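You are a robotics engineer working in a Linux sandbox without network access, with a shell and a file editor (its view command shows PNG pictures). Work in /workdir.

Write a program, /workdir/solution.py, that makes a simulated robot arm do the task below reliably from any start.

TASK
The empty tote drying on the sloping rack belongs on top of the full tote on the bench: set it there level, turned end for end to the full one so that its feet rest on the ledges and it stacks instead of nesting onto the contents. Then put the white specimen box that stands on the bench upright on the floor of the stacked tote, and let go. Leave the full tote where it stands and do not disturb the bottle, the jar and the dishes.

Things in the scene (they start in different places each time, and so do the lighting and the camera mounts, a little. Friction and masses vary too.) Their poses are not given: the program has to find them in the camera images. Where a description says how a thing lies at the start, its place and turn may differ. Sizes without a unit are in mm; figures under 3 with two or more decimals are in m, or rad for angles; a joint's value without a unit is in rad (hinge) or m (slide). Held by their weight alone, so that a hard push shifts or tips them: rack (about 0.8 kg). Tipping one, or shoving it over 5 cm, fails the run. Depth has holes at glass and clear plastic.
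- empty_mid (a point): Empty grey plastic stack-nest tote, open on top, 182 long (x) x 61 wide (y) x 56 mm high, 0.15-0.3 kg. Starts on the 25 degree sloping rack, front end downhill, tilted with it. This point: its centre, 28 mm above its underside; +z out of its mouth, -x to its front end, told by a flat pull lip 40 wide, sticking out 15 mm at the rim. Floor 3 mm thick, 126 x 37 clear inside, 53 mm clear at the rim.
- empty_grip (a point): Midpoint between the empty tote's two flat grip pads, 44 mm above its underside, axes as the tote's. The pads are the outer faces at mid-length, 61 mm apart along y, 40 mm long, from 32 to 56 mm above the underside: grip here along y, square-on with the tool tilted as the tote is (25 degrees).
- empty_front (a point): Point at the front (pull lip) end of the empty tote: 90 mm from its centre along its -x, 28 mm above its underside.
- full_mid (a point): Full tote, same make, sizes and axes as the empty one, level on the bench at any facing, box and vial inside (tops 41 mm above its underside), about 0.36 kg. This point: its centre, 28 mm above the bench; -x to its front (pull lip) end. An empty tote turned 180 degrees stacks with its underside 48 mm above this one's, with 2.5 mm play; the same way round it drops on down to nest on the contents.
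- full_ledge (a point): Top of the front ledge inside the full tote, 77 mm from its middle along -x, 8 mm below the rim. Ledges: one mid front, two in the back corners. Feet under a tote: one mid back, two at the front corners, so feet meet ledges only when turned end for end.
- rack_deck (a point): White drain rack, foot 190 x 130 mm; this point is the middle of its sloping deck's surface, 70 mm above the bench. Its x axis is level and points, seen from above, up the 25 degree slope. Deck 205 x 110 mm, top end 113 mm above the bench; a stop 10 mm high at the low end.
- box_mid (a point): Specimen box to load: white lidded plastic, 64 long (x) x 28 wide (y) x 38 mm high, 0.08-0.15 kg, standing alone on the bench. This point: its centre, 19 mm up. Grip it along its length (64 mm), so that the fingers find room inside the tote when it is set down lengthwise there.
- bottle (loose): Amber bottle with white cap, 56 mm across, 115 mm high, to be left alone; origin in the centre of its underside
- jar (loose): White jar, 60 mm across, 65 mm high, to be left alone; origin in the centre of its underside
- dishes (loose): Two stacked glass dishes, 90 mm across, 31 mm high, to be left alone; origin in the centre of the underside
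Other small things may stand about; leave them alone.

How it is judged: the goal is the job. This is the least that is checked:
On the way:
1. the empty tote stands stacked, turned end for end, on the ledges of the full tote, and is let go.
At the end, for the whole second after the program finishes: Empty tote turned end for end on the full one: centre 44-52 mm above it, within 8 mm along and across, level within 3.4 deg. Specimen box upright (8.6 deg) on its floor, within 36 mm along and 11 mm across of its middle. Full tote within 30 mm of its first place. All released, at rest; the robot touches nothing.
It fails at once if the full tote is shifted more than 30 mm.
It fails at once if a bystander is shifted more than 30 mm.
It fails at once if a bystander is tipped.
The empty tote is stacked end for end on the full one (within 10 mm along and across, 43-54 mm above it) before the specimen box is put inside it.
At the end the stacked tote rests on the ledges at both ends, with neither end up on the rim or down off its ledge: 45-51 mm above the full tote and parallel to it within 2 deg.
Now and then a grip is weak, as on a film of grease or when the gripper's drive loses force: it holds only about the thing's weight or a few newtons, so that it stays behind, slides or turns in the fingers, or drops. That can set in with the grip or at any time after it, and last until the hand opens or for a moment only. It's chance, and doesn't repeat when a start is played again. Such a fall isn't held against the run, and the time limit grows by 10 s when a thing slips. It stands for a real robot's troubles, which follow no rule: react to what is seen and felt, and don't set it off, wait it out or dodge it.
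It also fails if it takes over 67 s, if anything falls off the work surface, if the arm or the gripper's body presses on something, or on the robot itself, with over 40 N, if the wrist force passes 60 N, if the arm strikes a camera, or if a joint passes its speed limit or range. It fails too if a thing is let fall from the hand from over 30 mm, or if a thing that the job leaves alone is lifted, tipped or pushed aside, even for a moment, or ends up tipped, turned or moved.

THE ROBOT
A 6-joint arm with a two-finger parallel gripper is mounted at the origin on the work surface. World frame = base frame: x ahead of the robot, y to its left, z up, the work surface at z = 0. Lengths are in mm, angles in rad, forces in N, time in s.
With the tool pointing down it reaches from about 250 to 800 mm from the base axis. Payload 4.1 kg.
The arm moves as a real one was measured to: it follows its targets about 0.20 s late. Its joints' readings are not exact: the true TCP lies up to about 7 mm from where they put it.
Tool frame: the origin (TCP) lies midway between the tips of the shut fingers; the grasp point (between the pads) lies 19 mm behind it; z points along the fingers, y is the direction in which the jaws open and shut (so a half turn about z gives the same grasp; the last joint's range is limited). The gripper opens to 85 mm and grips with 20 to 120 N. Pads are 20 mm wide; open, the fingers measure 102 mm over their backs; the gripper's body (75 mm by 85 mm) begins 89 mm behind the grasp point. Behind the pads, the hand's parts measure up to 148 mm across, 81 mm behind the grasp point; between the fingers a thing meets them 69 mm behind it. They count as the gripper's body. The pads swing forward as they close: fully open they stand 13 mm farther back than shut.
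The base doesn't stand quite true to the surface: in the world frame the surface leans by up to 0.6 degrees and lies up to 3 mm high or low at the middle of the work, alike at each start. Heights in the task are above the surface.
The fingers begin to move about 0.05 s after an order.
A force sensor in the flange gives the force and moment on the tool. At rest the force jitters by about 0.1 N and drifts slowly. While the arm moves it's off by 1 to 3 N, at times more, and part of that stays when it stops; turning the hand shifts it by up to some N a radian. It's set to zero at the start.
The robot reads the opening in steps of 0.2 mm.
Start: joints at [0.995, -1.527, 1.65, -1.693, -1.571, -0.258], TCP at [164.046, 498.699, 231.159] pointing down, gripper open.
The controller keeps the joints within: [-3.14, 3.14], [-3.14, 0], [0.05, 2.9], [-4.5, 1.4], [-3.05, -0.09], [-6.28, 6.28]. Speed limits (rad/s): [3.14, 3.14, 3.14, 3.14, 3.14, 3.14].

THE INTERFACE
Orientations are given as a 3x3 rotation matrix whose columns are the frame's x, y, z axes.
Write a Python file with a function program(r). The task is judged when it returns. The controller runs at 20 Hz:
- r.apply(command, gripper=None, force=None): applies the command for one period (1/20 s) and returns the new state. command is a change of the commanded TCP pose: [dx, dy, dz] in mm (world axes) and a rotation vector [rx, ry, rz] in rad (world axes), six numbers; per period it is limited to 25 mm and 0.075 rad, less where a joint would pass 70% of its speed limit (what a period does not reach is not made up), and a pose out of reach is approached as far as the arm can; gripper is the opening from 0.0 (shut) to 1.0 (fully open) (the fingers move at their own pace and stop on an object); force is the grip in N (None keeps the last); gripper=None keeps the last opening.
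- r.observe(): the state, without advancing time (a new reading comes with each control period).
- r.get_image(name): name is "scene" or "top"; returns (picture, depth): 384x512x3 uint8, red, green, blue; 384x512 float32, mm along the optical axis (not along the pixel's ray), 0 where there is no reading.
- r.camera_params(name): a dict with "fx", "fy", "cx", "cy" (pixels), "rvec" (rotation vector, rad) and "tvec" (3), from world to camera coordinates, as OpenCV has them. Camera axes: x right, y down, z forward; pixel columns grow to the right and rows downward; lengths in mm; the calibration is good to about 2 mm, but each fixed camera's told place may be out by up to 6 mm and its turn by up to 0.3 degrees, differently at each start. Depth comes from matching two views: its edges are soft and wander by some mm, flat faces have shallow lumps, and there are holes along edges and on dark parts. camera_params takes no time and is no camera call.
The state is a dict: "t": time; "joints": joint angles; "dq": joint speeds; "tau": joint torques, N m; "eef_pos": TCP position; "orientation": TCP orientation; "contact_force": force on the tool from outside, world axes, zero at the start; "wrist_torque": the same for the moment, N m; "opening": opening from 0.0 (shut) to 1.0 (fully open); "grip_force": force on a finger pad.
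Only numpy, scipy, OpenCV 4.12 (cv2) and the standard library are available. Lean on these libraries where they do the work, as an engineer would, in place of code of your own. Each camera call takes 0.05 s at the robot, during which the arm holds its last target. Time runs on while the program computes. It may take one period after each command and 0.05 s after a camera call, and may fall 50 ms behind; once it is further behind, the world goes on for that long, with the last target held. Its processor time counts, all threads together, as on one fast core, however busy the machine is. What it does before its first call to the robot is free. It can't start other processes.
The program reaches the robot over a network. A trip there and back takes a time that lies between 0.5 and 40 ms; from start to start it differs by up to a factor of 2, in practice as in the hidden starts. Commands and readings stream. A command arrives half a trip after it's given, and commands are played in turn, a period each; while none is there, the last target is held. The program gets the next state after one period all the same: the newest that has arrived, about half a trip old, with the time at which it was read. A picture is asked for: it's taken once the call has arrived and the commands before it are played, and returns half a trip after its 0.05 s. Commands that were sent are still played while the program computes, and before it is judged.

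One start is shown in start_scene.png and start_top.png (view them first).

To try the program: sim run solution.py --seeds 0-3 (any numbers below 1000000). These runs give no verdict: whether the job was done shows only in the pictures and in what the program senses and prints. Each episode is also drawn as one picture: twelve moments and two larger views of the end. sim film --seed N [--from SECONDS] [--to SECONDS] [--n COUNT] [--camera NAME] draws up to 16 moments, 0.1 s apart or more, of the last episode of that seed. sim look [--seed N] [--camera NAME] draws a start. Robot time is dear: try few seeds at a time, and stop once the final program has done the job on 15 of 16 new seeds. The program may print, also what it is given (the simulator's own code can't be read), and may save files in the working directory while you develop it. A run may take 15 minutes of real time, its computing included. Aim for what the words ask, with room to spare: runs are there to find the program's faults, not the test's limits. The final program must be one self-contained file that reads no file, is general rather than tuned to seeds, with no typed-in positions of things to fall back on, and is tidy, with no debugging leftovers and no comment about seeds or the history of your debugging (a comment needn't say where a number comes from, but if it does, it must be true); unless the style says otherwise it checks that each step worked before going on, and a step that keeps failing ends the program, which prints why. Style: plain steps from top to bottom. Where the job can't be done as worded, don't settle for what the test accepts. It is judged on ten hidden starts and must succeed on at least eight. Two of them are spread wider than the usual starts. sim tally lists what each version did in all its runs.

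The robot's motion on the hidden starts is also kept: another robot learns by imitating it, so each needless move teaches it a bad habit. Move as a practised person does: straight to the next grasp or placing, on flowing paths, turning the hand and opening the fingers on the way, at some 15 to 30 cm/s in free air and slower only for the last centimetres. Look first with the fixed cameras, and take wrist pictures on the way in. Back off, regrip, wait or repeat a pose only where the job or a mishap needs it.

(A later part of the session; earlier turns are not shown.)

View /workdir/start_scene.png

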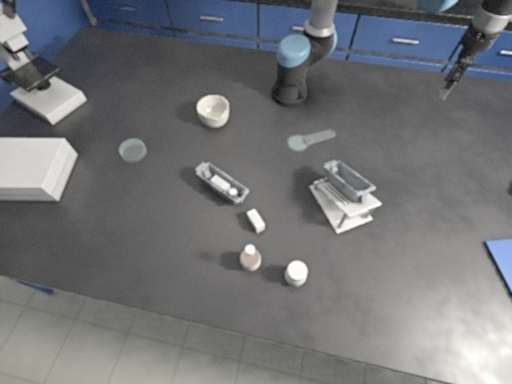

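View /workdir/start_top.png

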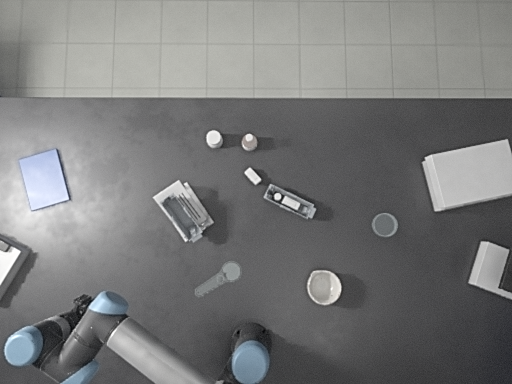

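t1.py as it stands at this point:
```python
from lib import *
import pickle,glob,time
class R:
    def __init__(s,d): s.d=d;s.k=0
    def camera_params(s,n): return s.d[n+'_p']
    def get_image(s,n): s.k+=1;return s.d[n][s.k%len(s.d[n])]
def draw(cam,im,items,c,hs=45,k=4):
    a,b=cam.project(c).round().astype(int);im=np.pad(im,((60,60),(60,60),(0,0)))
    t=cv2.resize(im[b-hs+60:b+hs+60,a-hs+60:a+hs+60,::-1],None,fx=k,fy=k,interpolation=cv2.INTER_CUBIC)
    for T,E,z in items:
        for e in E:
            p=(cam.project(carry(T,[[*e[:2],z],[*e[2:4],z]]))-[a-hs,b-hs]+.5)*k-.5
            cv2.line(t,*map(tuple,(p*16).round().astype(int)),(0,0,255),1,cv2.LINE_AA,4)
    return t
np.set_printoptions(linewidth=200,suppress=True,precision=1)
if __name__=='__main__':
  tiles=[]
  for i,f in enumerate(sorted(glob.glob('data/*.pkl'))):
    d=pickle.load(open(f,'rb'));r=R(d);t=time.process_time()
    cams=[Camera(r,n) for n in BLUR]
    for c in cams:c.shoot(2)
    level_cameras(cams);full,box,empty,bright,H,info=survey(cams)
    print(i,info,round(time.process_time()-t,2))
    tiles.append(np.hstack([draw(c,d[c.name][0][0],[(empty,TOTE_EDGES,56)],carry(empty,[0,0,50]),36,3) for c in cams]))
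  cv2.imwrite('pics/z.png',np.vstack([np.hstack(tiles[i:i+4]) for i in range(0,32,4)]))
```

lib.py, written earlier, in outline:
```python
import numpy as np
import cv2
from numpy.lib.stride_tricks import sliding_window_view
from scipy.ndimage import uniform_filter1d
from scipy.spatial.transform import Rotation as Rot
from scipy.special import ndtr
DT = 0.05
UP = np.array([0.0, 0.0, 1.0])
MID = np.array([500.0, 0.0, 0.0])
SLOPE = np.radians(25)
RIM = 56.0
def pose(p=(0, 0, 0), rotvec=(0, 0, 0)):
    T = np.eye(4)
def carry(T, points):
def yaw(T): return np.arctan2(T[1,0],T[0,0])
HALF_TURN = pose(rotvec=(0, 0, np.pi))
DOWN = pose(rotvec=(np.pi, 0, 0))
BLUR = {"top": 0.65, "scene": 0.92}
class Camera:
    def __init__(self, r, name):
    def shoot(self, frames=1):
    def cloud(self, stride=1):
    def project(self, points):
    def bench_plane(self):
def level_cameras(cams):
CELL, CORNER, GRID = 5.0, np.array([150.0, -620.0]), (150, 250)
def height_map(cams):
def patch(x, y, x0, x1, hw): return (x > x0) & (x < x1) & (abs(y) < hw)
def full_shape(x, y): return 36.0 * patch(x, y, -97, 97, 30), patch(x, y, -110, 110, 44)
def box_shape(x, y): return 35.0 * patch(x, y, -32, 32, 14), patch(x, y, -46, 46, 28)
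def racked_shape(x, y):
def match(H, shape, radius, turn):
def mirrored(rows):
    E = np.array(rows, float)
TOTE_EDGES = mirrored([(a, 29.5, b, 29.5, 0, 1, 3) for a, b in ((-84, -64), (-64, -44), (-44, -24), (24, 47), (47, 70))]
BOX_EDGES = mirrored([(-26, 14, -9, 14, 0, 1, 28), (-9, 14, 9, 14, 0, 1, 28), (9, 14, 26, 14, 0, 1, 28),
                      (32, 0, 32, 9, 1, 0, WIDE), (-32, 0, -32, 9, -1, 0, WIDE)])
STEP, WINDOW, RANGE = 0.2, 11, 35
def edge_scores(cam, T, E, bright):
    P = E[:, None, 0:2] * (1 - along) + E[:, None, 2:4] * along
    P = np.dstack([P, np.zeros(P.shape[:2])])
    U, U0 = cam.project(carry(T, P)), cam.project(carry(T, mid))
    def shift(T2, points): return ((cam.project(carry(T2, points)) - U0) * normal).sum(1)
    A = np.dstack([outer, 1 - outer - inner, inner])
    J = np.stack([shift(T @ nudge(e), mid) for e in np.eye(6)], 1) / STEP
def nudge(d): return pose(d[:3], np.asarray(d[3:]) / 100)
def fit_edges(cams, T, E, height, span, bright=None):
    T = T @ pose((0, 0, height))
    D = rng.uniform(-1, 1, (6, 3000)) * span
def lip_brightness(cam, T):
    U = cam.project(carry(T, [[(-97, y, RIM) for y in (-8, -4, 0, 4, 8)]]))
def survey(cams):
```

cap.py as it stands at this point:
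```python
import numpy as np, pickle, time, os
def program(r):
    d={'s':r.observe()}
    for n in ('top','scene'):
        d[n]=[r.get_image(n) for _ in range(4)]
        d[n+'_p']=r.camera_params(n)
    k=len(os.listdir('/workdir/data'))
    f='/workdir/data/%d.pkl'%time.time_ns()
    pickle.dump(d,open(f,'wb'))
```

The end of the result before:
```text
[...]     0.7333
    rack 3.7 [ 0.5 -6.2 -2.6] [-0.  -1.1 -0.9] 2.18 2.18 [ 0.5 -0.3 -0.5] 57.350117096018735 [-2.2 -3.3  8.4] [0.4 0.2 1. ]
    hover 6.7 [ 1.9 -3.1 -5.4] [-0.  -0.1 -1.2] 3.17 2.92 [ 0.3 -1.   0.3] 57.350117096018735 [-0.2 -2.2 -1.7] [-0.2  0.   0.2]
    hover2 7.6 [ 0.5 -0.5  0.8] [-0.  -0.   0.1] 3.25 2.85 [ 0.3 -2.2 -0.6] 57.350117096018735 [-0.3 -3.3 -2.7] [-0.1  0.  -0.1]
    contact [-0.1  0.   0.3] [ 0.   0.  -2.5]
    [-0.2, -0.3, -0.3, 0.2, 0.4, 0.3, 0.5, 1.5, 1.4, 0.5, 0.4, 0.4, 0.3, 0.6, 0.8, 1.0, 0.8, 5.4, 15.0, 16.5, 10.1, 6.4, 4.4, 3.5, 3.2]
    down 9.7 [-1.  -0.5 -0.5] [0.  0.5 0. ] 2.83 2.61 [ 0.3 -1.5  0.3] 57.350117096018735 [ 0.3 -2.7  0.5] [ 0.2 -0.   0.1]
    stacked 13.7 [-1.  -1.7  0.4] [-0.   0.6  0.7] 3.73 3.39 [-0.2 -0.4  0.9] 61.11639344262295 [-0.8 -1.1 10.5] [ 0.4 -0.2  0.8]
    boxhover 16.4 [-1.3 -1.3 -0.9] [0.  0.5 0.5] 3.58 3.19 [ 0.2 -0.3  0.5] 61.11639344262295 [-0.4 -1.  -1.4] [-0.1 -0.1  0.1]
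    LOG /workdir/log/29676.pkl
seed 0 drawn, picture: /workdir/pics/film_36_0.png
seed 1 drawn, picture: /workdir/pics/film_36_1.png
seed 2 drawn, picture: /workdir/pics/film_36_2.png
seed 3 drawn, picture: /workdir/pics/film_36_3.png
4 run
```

```bash
cd /workdir; cat > t2.py <<'E'
from t1 import *
import sys
def load(f):
    d=pickle.load(open(f,'rb'))
    class R2:
        def camera_params(s,n): return d['p'][n]
    cams=[Camera(R2(),n) for n in BLUR]
    for c,(R_,o) in zip(cams,d['notes']['cams']): c.R,c.origin=R_,o
    return d,cams
def setim(cams,d,k):
    for j,c in enumerate(cams):
        assert d['ims'][k+j][0]==c.name
        c.r.get_image=lambda n,x=d['ims'][k+j][2]:x; c.shoot()
if __name__=='__main__':
  rows=[]
  for f in sys.argv[2:]:
    d,cams=load(f'log/{f}.pkl');row=[]
    for tag in sys.argv[1].split(','):
        k,T0,T,A=d['notes'][tag]
        for j,c in enumerate(cams): row.append(draw(c,d['ims'][k+j][2][0],[(T,TOTE_EDGES,56)],carry(T,[0,0,50]),39,4))
    rows.append(np.hstack(row))
  cv2.imwrite('pics/z.png',np.vstack(rows))
E
python3 t2.py hover,stacked,boxhover 38214 16965 50782 29676
```

View /workdir/pics/z.png

View /workdir/pics/film_36_0.png

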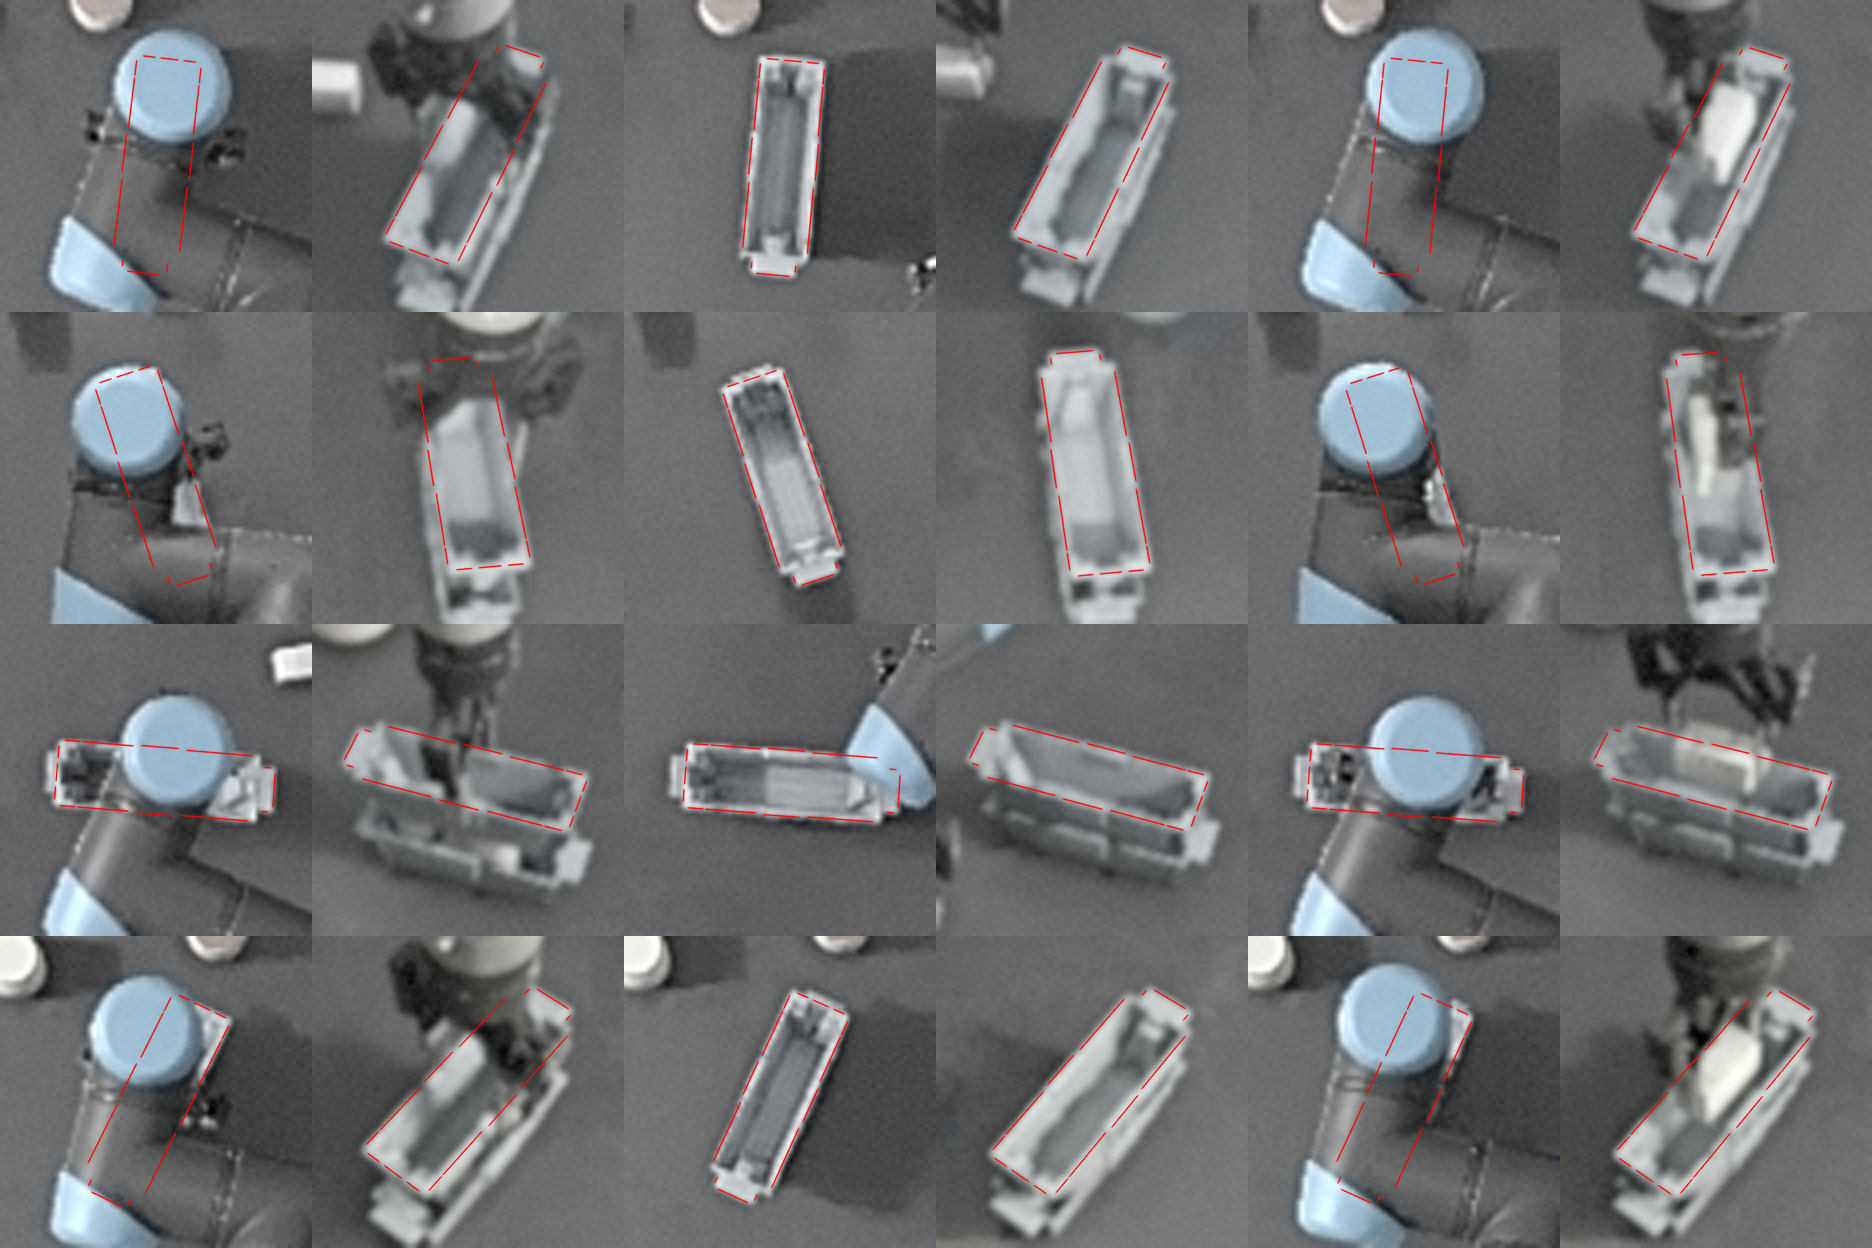

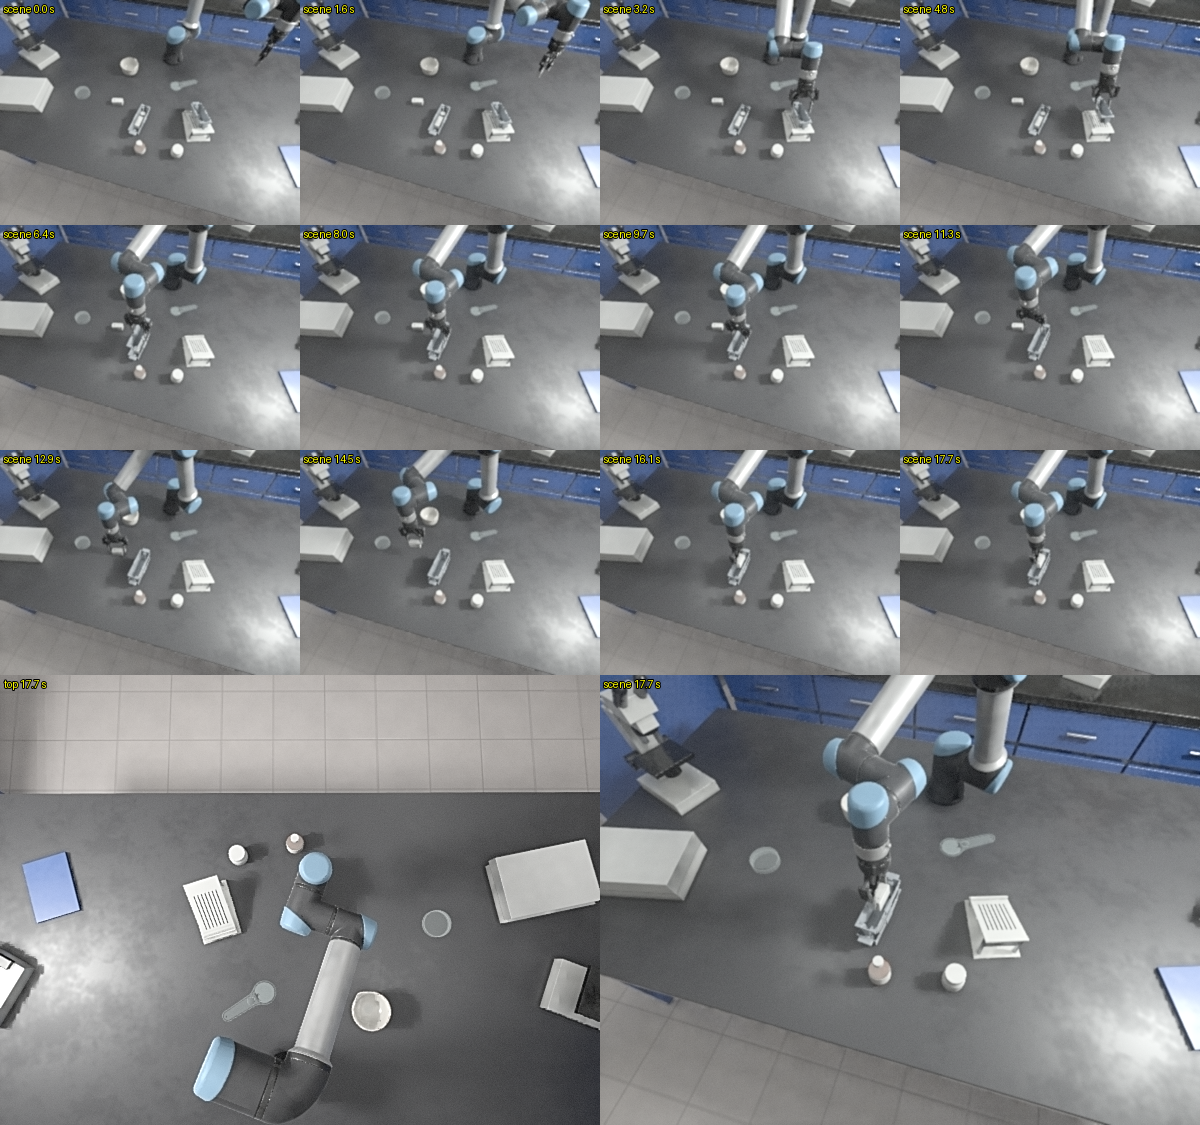

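```bash
cd /workdir; cat > t3.py <<'E'
from t2 import *
import lib
def lev(cams,k):
    planes = [cam.bench_plane() for cam in cams]
    normal = np.mean([n for n, _ in planes], 0)
    bench = pose(MID, np.cross(UP, normal)) @ pose(-MID)
    for cam, (n, height) in zip(cams, planes):
        cam.R = cam.R @ Rot.from_rotvec(np.cross(UP, n)).as_matrix()
        o=carry(inv(bench), cam.origin);o[2]+=k*(height-o[2]);cam.origin=o;cam.scale=o[2]/height;cam.depth*=cam.scale
for k in(0,.3,.6,1):
  E=[];Z=[];D=[]
  for i,f in enumerate(sorted(glob.glob('data/*.pkl'))):
    d=pickle.load(open(f,'rb'));r=R(d)
    cams=[Camera(r,n) for n in BLUR]
    for c in cams:c.shoot(2)
    lev(cams,k);o=[c.origin.copy() for c in cams];full,box,empty,bright,H,info=survey(cams)
    D.append((cams[0].origin-o[0])[:2]*2)
    b=[fit_edges([c],box,BOX_EDGES,38,(5,5,0,0,0,4))[0][:2,3] for c in cams];E.append(b[0]-b[1])
    empty=pose(empty[:3,3],(0,0,yaw(empty)))@pose(rotvec=(0,-SLOPE,0))
    b=[fit_edges([c],empty,TOTE_EDGES,56,(5,5,0,0,0,2),{c.name:lip_brightness(c,empty)})[0][:2,3] for c in cams];Z.append([empty[2,3],*(b[0]-b[1])])
  print(k,np.mean(D,0),np.std(D,0),np.mean(E,0),np.std(E,0),np.mean(Z,0),np.std(Z,0))
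E
OPENBLAS_NUM_THREADS=1 python3 t3.py
cat > t4.py <<'E'
from t2 import *
def inner_depth(cam,T,sl):
    rays=cam.rays[sl]@cam.R@T[:3,:3];o=carry(inv(T),cam.origin)
    N=np.array([[0,0,-1],[0,1,-8/53],[0,-1,-8/53],[1,0,-25/53],[-1,0,-25/53]]);c=np.array([-3,18.5-24/53,18.5-24/53,63-75/53,63-75/53])
    den=rays@N.T;t=np.where(den>0,(c-N@o)/den,1e9).min(-1)
    m=o+rays*((56-o[2])/rays[...,2:]);return t,(abs(m[...,0])<88)&(abs(m[...,1])<26.5)
if __name__=='__main__':
  rows=[]
  for f in sys.argv[2:]:
    d,cams=load(f'log/{f}.pkl');row=[]
    for tag in sys.argv[1].split(','):
        k,T0,T,A=d['notes'][tag];setim(cams,d,k);c=cams[1]
        a,b=c.project(carry(T,[0,0,50])).astype(int);sl=np.s_[b-39:b+39,a-39:a+39]
        t,m=inner_depth(c,T,sl);e=np.where(m&(c.depth[sl]>0),c.depth[sl]-t,-99)
        im=cv2.applyColorMap(np.clip(e*10+128,0,255).astype(np.uint8),cv2.COLORMAP_TURBO)
        h=(c.rays[sl]*c.depth[sl][...,None])@c.R+c.origin;h=carry(inv(T),h)[...,2]
        h=cv2.applyColorMap(np.clip(h*2+60,0,255).astype(np.uint8),cv2.COLORMAP_TURBO);h[c.depth[sl]==0]=0
        row+=[cv2.resize(x,None,fx=4,fy=4,interpolation=0) for x in(h,im)]
    rows.append(np.hstack(row))
  cv2.imwrite('pics/z.png',np.vstack(rows))
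E
python3 t4.py rack,hover2,stacked 38214 16965 50782 29676
```

View /workdir/pics/z.png

```text
0 [-2.8 -1.4] [5.3 4.3] [-0.  -0.3] [1.6 1.7] [71.3  0.8  0.2] [3.2 1.6 2.4]
0.3 [-2.6 -1.4] [5.1 4.4] [ 0.1 -0.3] [1.7 1.4] [71.7  0.6 -0. ] [3.7 1.5 2.1]
0.6 [-2.4 -1.4] [5.1 4.4] [-0.1 -0.2] [1.7 1.4] [71.8  0.7 -0.3] [3.5 1.5 2.1]
1 [-2.1 -1.4] [5.3 4.6] [ 0.1 -0.2] [1.9 1.7] [72.3  0.3 -0.5] [3.3 1.9 2.2]
```

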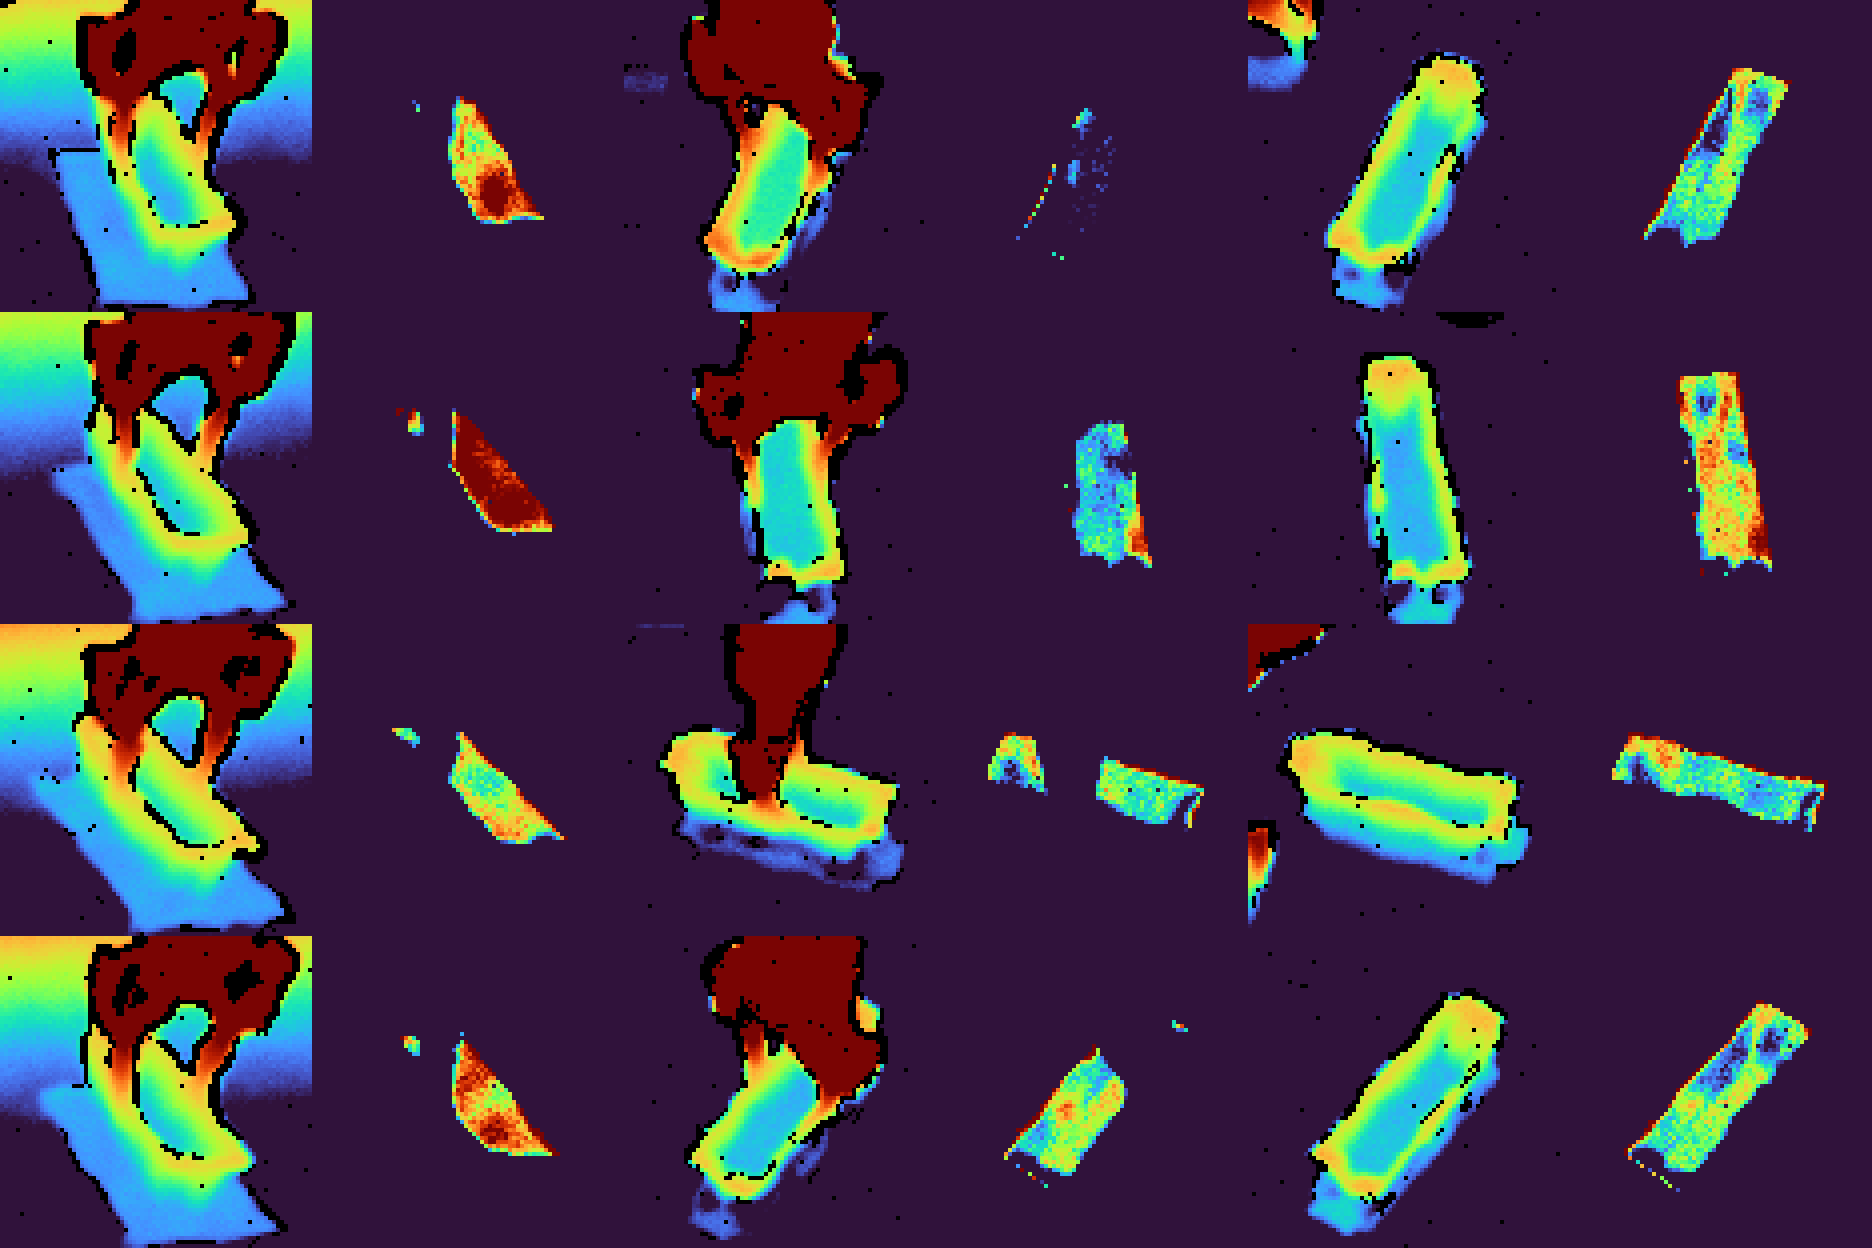

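```bash
cd /workdir; cat > t5.py <<'E'
from t2 import *
from scipy.ndimage import uniform_filter
rows=[]
for f,tag in(('16965','hover2'),('50782','boxhover'),('16965','rack')):
    d,cams=load(f'log/{f}.pkl');k,T0,T,A=d['notes'][tag];c=cams[1]
    zz,yy=np.mgrid[-180:30:.33,-100:100:.33]
    im=cv2.remap(d['ims'][k+1][2][0][...,::-1],c.project(carry(A,np.dstack([yy*0,yy,zz]))).astype(np.float32),None,cv2.INTER_CUBIC)
    im=np.clip(im*1.5,0,255).astype(np.uint8)
    for v in range(-180,30,20): cv2.line(im,(0,int((v+180)/.33)),(606,int((v+180)/.33)),(0,0,200));cv2.putText(im,str(v),(0,int((v+180)/.33)),0,.4,(0,255,255))
    for v in range(-80,100,20): cv2.line(im,(int((v+100)/.33),0),(int((v+100)/.33),640),(0,0,200))
    rows.append(im)
cv2.imwrite('pics/z.png',np.hstack(rows))
d,cams=load('log/50782.pkl')
L=d['log'];cmd=np.cumsum([l['cmd'][:3] for l in L],0)+L[0]['eef_pos']
for i in list(range(38,68))+list(range(len(L)-175,len(L)-140)): l=L[i];print(i,round(l['t'],2),cmd[i]-l['eef_pos'],l['g'],round(l['opening']*85,1),round(l['grip_force'],1),l['contact_force'],l['joints'][[0,5]])
# lumps
for f in sorted(glob.glob('data/*.pkl'))[:6]:
    dd=pickle.load(open(f,'rb'));c=Camera(R(dd),'scene');o=[]
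    for k in(0,3):
        D=dd['scene'][k][1];P=(c.rays*D[...,None])@c.R+c.origin;m=(D>0)&(abs(P[...,2])<14)&(abs(P[...,0]-560)<200)&(abs(P[...,1]+100)<300)
        m=cv2.erode(m.astype(np.uint8)|(D==0),np.ones((5,5)))*m>0
        A=np.c_[P[m][:,:2],np.ones(m.sum())];e=np.zeros(m.shape);e[m]=P[m][:,2]-A@np.linalg.lstsq(A,P[m][:,2],rcond=None)[0]
        w=uniform_filter(m*1.,(20,7));o.append(np.where(w>.9,uniform_filter(e,(20,7))/(w+1e-9),np.nan))
    print('%.2f %.2f'%(np.nanstd(o[0]),np.nanstd(o[0]-o[1])))
E
python3 t5.py; sim run cap.py --seeds 32-79 >/dev/null
```

View /workdir/pics/z.png

```text
38 2.62 [  6.4   2.3 -14.3] 1.0 85.1 0.0 [-1.  -2.4 -0. ] [0.4 0.1]
39 2.67 [  5.8   2.2 -13.3] 1.0 85.1 0.0 [-2.3 -1.4 -0.2] [0.4 0.1]
40 2.73 [  5.2   2.  -11.9] 1.0 85.1 0.0 [-0.3 -1.1 -0.4] [0.4 0.1]
41 2.77 [  4.4   1.8 -10.2] 1.0 85.1 0.0 [-1.2 -0.8 -0.6] [0.4 0.1]
42 2.83 [ 3.5  1.4 -8.1] 1.0 85.1 0.0 [-2.7 -1.5 -0.8] [0.4 0.1]
43 2.88 [ 2.6  1.  -6. ] 1.0 85.1 0.0 [-1.9 -1.2 -1. ] [0.4 0.1]
44 2.92 [ 1.8  0.7 -4. ] 1.0 85.1 0.0 [-1.6 -0.8 -1. ] [0.4 0.1]
45 2.98 [ 1.2  0.5 -2.7] None 85.1 0.0 [-1.2 -1.8 -0.6] [0.4 0.1]
46 3.02 [ 0.8  0.4 -1.6] None 85.1 0.0 [-1.3 -2.1 -0.5] [0.4 0.1]
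47 3.08 [ 0.5  0.2 -1. ] None 85.1 0.0 [-1.6 -2.1 -0.2] [0.4 0.1]
48 3.12 [ 0.3  0.2 -0.6] 0.0 85.1 0.0 [-1.5 -1.9 -0.3] [0.4 0.1]
49 3.17 [ 0.2  0.1 -0.4] 0.0 81.5 0.0 [-1.1 -1.8 -0.1] [0.4 0.1]
50 3.23 [ 0.1  0.1 -0.2] 0.0 74.1 0.0 [-1.2 -2.   0. ] [0.4 0.1]
51 3.27 [ 0.1  0.  -0.2] 0.0 66.8 0.0 [-1.2 -2.  -0. ] [0.4 0.1]
52 3.33 [ 0.  -0.  -0.1] 0.0 59.4 25.4 [-12.4  -7.1  21.1] [0.4 0.1]
53 3.38 [-0.4 -0.2 -0.9] 0.0 57.5 65.2 [-2.1 -1.9  7.4] [0.4 0.1]
54 3.42 [-0.4 -0.2 -0.9] 0.0 57.5 65.3 [-2.4 -2.1  7.6] [0.4 0.1]
55 3.48 [-0.4 -0.2 -0.9] 0.0 57.5 65.3 [-2.6 -2.1  7.8] [0.4 0.1]
56 3.52 [-0.4 -0.2 -0.9] 0.0 57.5 65.4 [-2.7 -2.2  7.6] [0.4 0.1]
57 3.58 [-0.4 -0.3 -0.9] 0.0 57.5 65.4 [-2.8 -2.1  7.9] [0.4 0.1]
58 3.75 [-0.6 -0.3 -0.6] None 57.5 65.4 [-3.  -2.3  8.1] [0.4 0.1]
59 3.8 [-0.9 -0.5  0.3] None 57.5 65.4 [-1.9 -1.9  7.3] [0.4 0.1]
60 3.85 [-1.7 -0.7  2.1] None 57.5 64.9 [ 1.1 -0.5  3.9] [0.4 0.1]
61 3.9 [-2.6 -1.1  4.7] None 57.5 64.5 [ 2.1 -0.2  0.7] [0.4 0.1]
62 3.95 [-3.7 -1.5  8. ] None 57.5 64.4 [ 0.9 -0.6 -2.2] [0.4 0.1]
63 4.0 [-4.6 -1.9 11.6] None 57.5 64.4 [ 0.8 -0.6 -2.8] [0.4 0.1]
64 4.05 [-5.1 -2.1 15.5] None 57.5 64.4 [ 0.1 -2.2 -3.8] [0.4 0.1]
65 4.1 [-5.1 -2.1 19.6] None 57.5 64.4 [-0.8 -1.9 -4. ] [0.4 0.1]
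66 4.15 [-4.5 -1.9 23.8] None 57.5 64.4 [-2.3 -1.8 -4.2] [0.4 0.1]
67 4.2 [-3.7 -1.6 28. ] None 57.5 64.4 [-2.4 -0.6 -3.3] [0.4 0.1]
124 7.17 [ 1.2 -1.2 -0.6] None 57.5 64.4 [ 0.3  0.5 -2.2] [-0.4 -1.9]
125 7.22 [ 1.8 -1.7 -1. ] None 57.5 64.4 [-0.3  0.2 -2.4] [-0.4 -1.9]
126 7.28 [ 2.3 -2.2 -1.3] None 57.5 64.4 [-0.3 -0.2 -1.6] [-0.4 -1.9]
127 7.33 [ 2.5 -2.4 -1.5] None 57.5 64.4 [-0.6  0.4 -2.5] [-0.4 -1.9]
128 7.38 [ 2.3 -2.2 -1.3] None 57.5 64.4 [-0.   1.1 -2.4] [-0.4 -1.9]
129 7.42 [ 1.9 -1.8 -1. ] None 57.5 64.4 [ 0.1 -0.  -2.9] [-0.4 -1.9]
130 7.47 [ 1.4 -1.3 -0.7] None 57.5 64.4 [-0.3  0.2 -2.7] [-0.4 -1.9]
131 7.53 [ 1.  -0.9 -0.4] None 57.5 64.4 [ 0.2  0.2 -2.4] [-0.4 -1.9]
132 7.58 [ 0.7 -0.6 -0.2] None 57.5 64.4 [-0.1  0.1 -2.6] [-0.4 -1.9]
133 7.62 [ 0.5 -0.4  0. ] None 57.5 64.4 [-0.3  0.  -2.7] [-0.4 -1.9]
134 7.67 [ 0.4 -0.3  0.1] None 57.5 64.4 [-0.  -0.2 -3.1] [-0.4 -1.9]
135 7.72 [ 0.3 -0.2  0.2] None 57.5 64.4 [-0.  -0.2 -3.3] [-0.4 -1.9]
136 7.78 [ 0.3 -0.2  0.2] None 57.5 64.4 [-0.1  0.3 -3.2] [-0.4 -1.9]
137 7.95 [ 0.2 -0.1  0.1] None 57.5 64.4 [-0.2  0.  -3. ] [-0.4 -1.9]
138 8.0 [ 0.2 -0.1  0. ] None 57.5 64.4 [ 0.  -0.1 -3.1] [-0.4 -1.9]
139 8.05 [ 0.2 -0.  -0.3] None 57.5 64.4 [-0.1  0.  -3. ] [-0.4 -1.9]
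140 8.1 [ 0.1 -0.1 -0.7] None 57.5 64.4 [-0.  -0.1 -2.6] [-0.4 -1.9]
141 8.15 [ 0.1 -0.1 -1.1] None 57.5 64.4 [ 0.  -0.  -2.8] [-0.4 -1.9]
142 8.2 [ 0.2 -0.  -1.6] None 57.5 64.4 [ 0.   0.2 -2.8] [-0.4 -1.9]
143 8.25 [ 0.2 -0.  -2. ] None 57.5 64.4 [-0.4  0.4 -2.7] [-0.4 -1.9]
144 8.3 [ 0.2 -0.  -2.3] None 57.5 64.4 [-0.2  0.6 -2.8] [-0.4 -1.9]
145 8.35 [ 0.1 -0.1 -2.6] None 57.5 64.4 [ 0.1  0.2 -2.6] [-0.4 -1.9]
146 8.4 [ 0.1 -0.1 -2.7] None 57.5 64.4 [ 0.4  0.2 -2.6] [-0.4 -1.9]
147 8.45 [ 0.2 -0.  -2.8] None 57.5 64.4 [ 1.2 -0.2 -2.9] [-0.4 -1.9]
148 8.5 [ 0.1 -0.  -2.8] None 57.5 64.4 [ 0.8 -0.5 -2.8] [-0.4 -1.9]
149 8.55 [ 0.2 -0.  -2.8] None 57.5 64.4 [ 0.2 -0.2 -3.1] [-0.4 -1.9]
150 8.6 [ 0.2 -0.1 -2.9] None 57.5 64.4 [ 0.4 -0.3 -3.1] [-0.4 -1.9]
151 8.65 [ 0.2 -0.1 -2.9] None 57.5 64.4 [ 0.5 -0.6 -2.5] [-0.4 -1.9]
152 8.7 [ 0.1 -0.  -2.9] None 57.5 64.4 [ 0.1 -0.2 -2.8] [-0.4 -1.9]
153 8.75 [ 0.2 -0.1 -2.9] None 57.5 64.4 [ 0.6 -0.3 -3.3] [-0.4 -1.9]
154 8.8 [ 0.2 -0.1 -2.9] None 57.5 64.4 [ 0.9 -0.8 -2.6] [-0.4 -1.9]
155 8.85 [ 0.1 -0.  -2.9] None 57.5 64.4 [ 0.4  0.  -2.1] [-0.4 -1.9]
156 8.9 [ 0.2 -0.  -2.9] None 57.5 64.4 [ 1.1  0.2 -2.7] [-0.4 -1.9]
157 8.95 [ 0.2 -0.1 -2.9] None 57.5 64.4 [ 0.5  0.3 -3.3] [-0.4 -1.9]
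158 9.0 [ 0.2 -0.  -2.9] None 57.5 64.4 [ 0.3  0.2 -2.5] [-0.4 -1.9]
0.78 0.79
0.87 0.78
0.87 0.72
0.84 0.69
0.63 0.68
0.77 0.65
```

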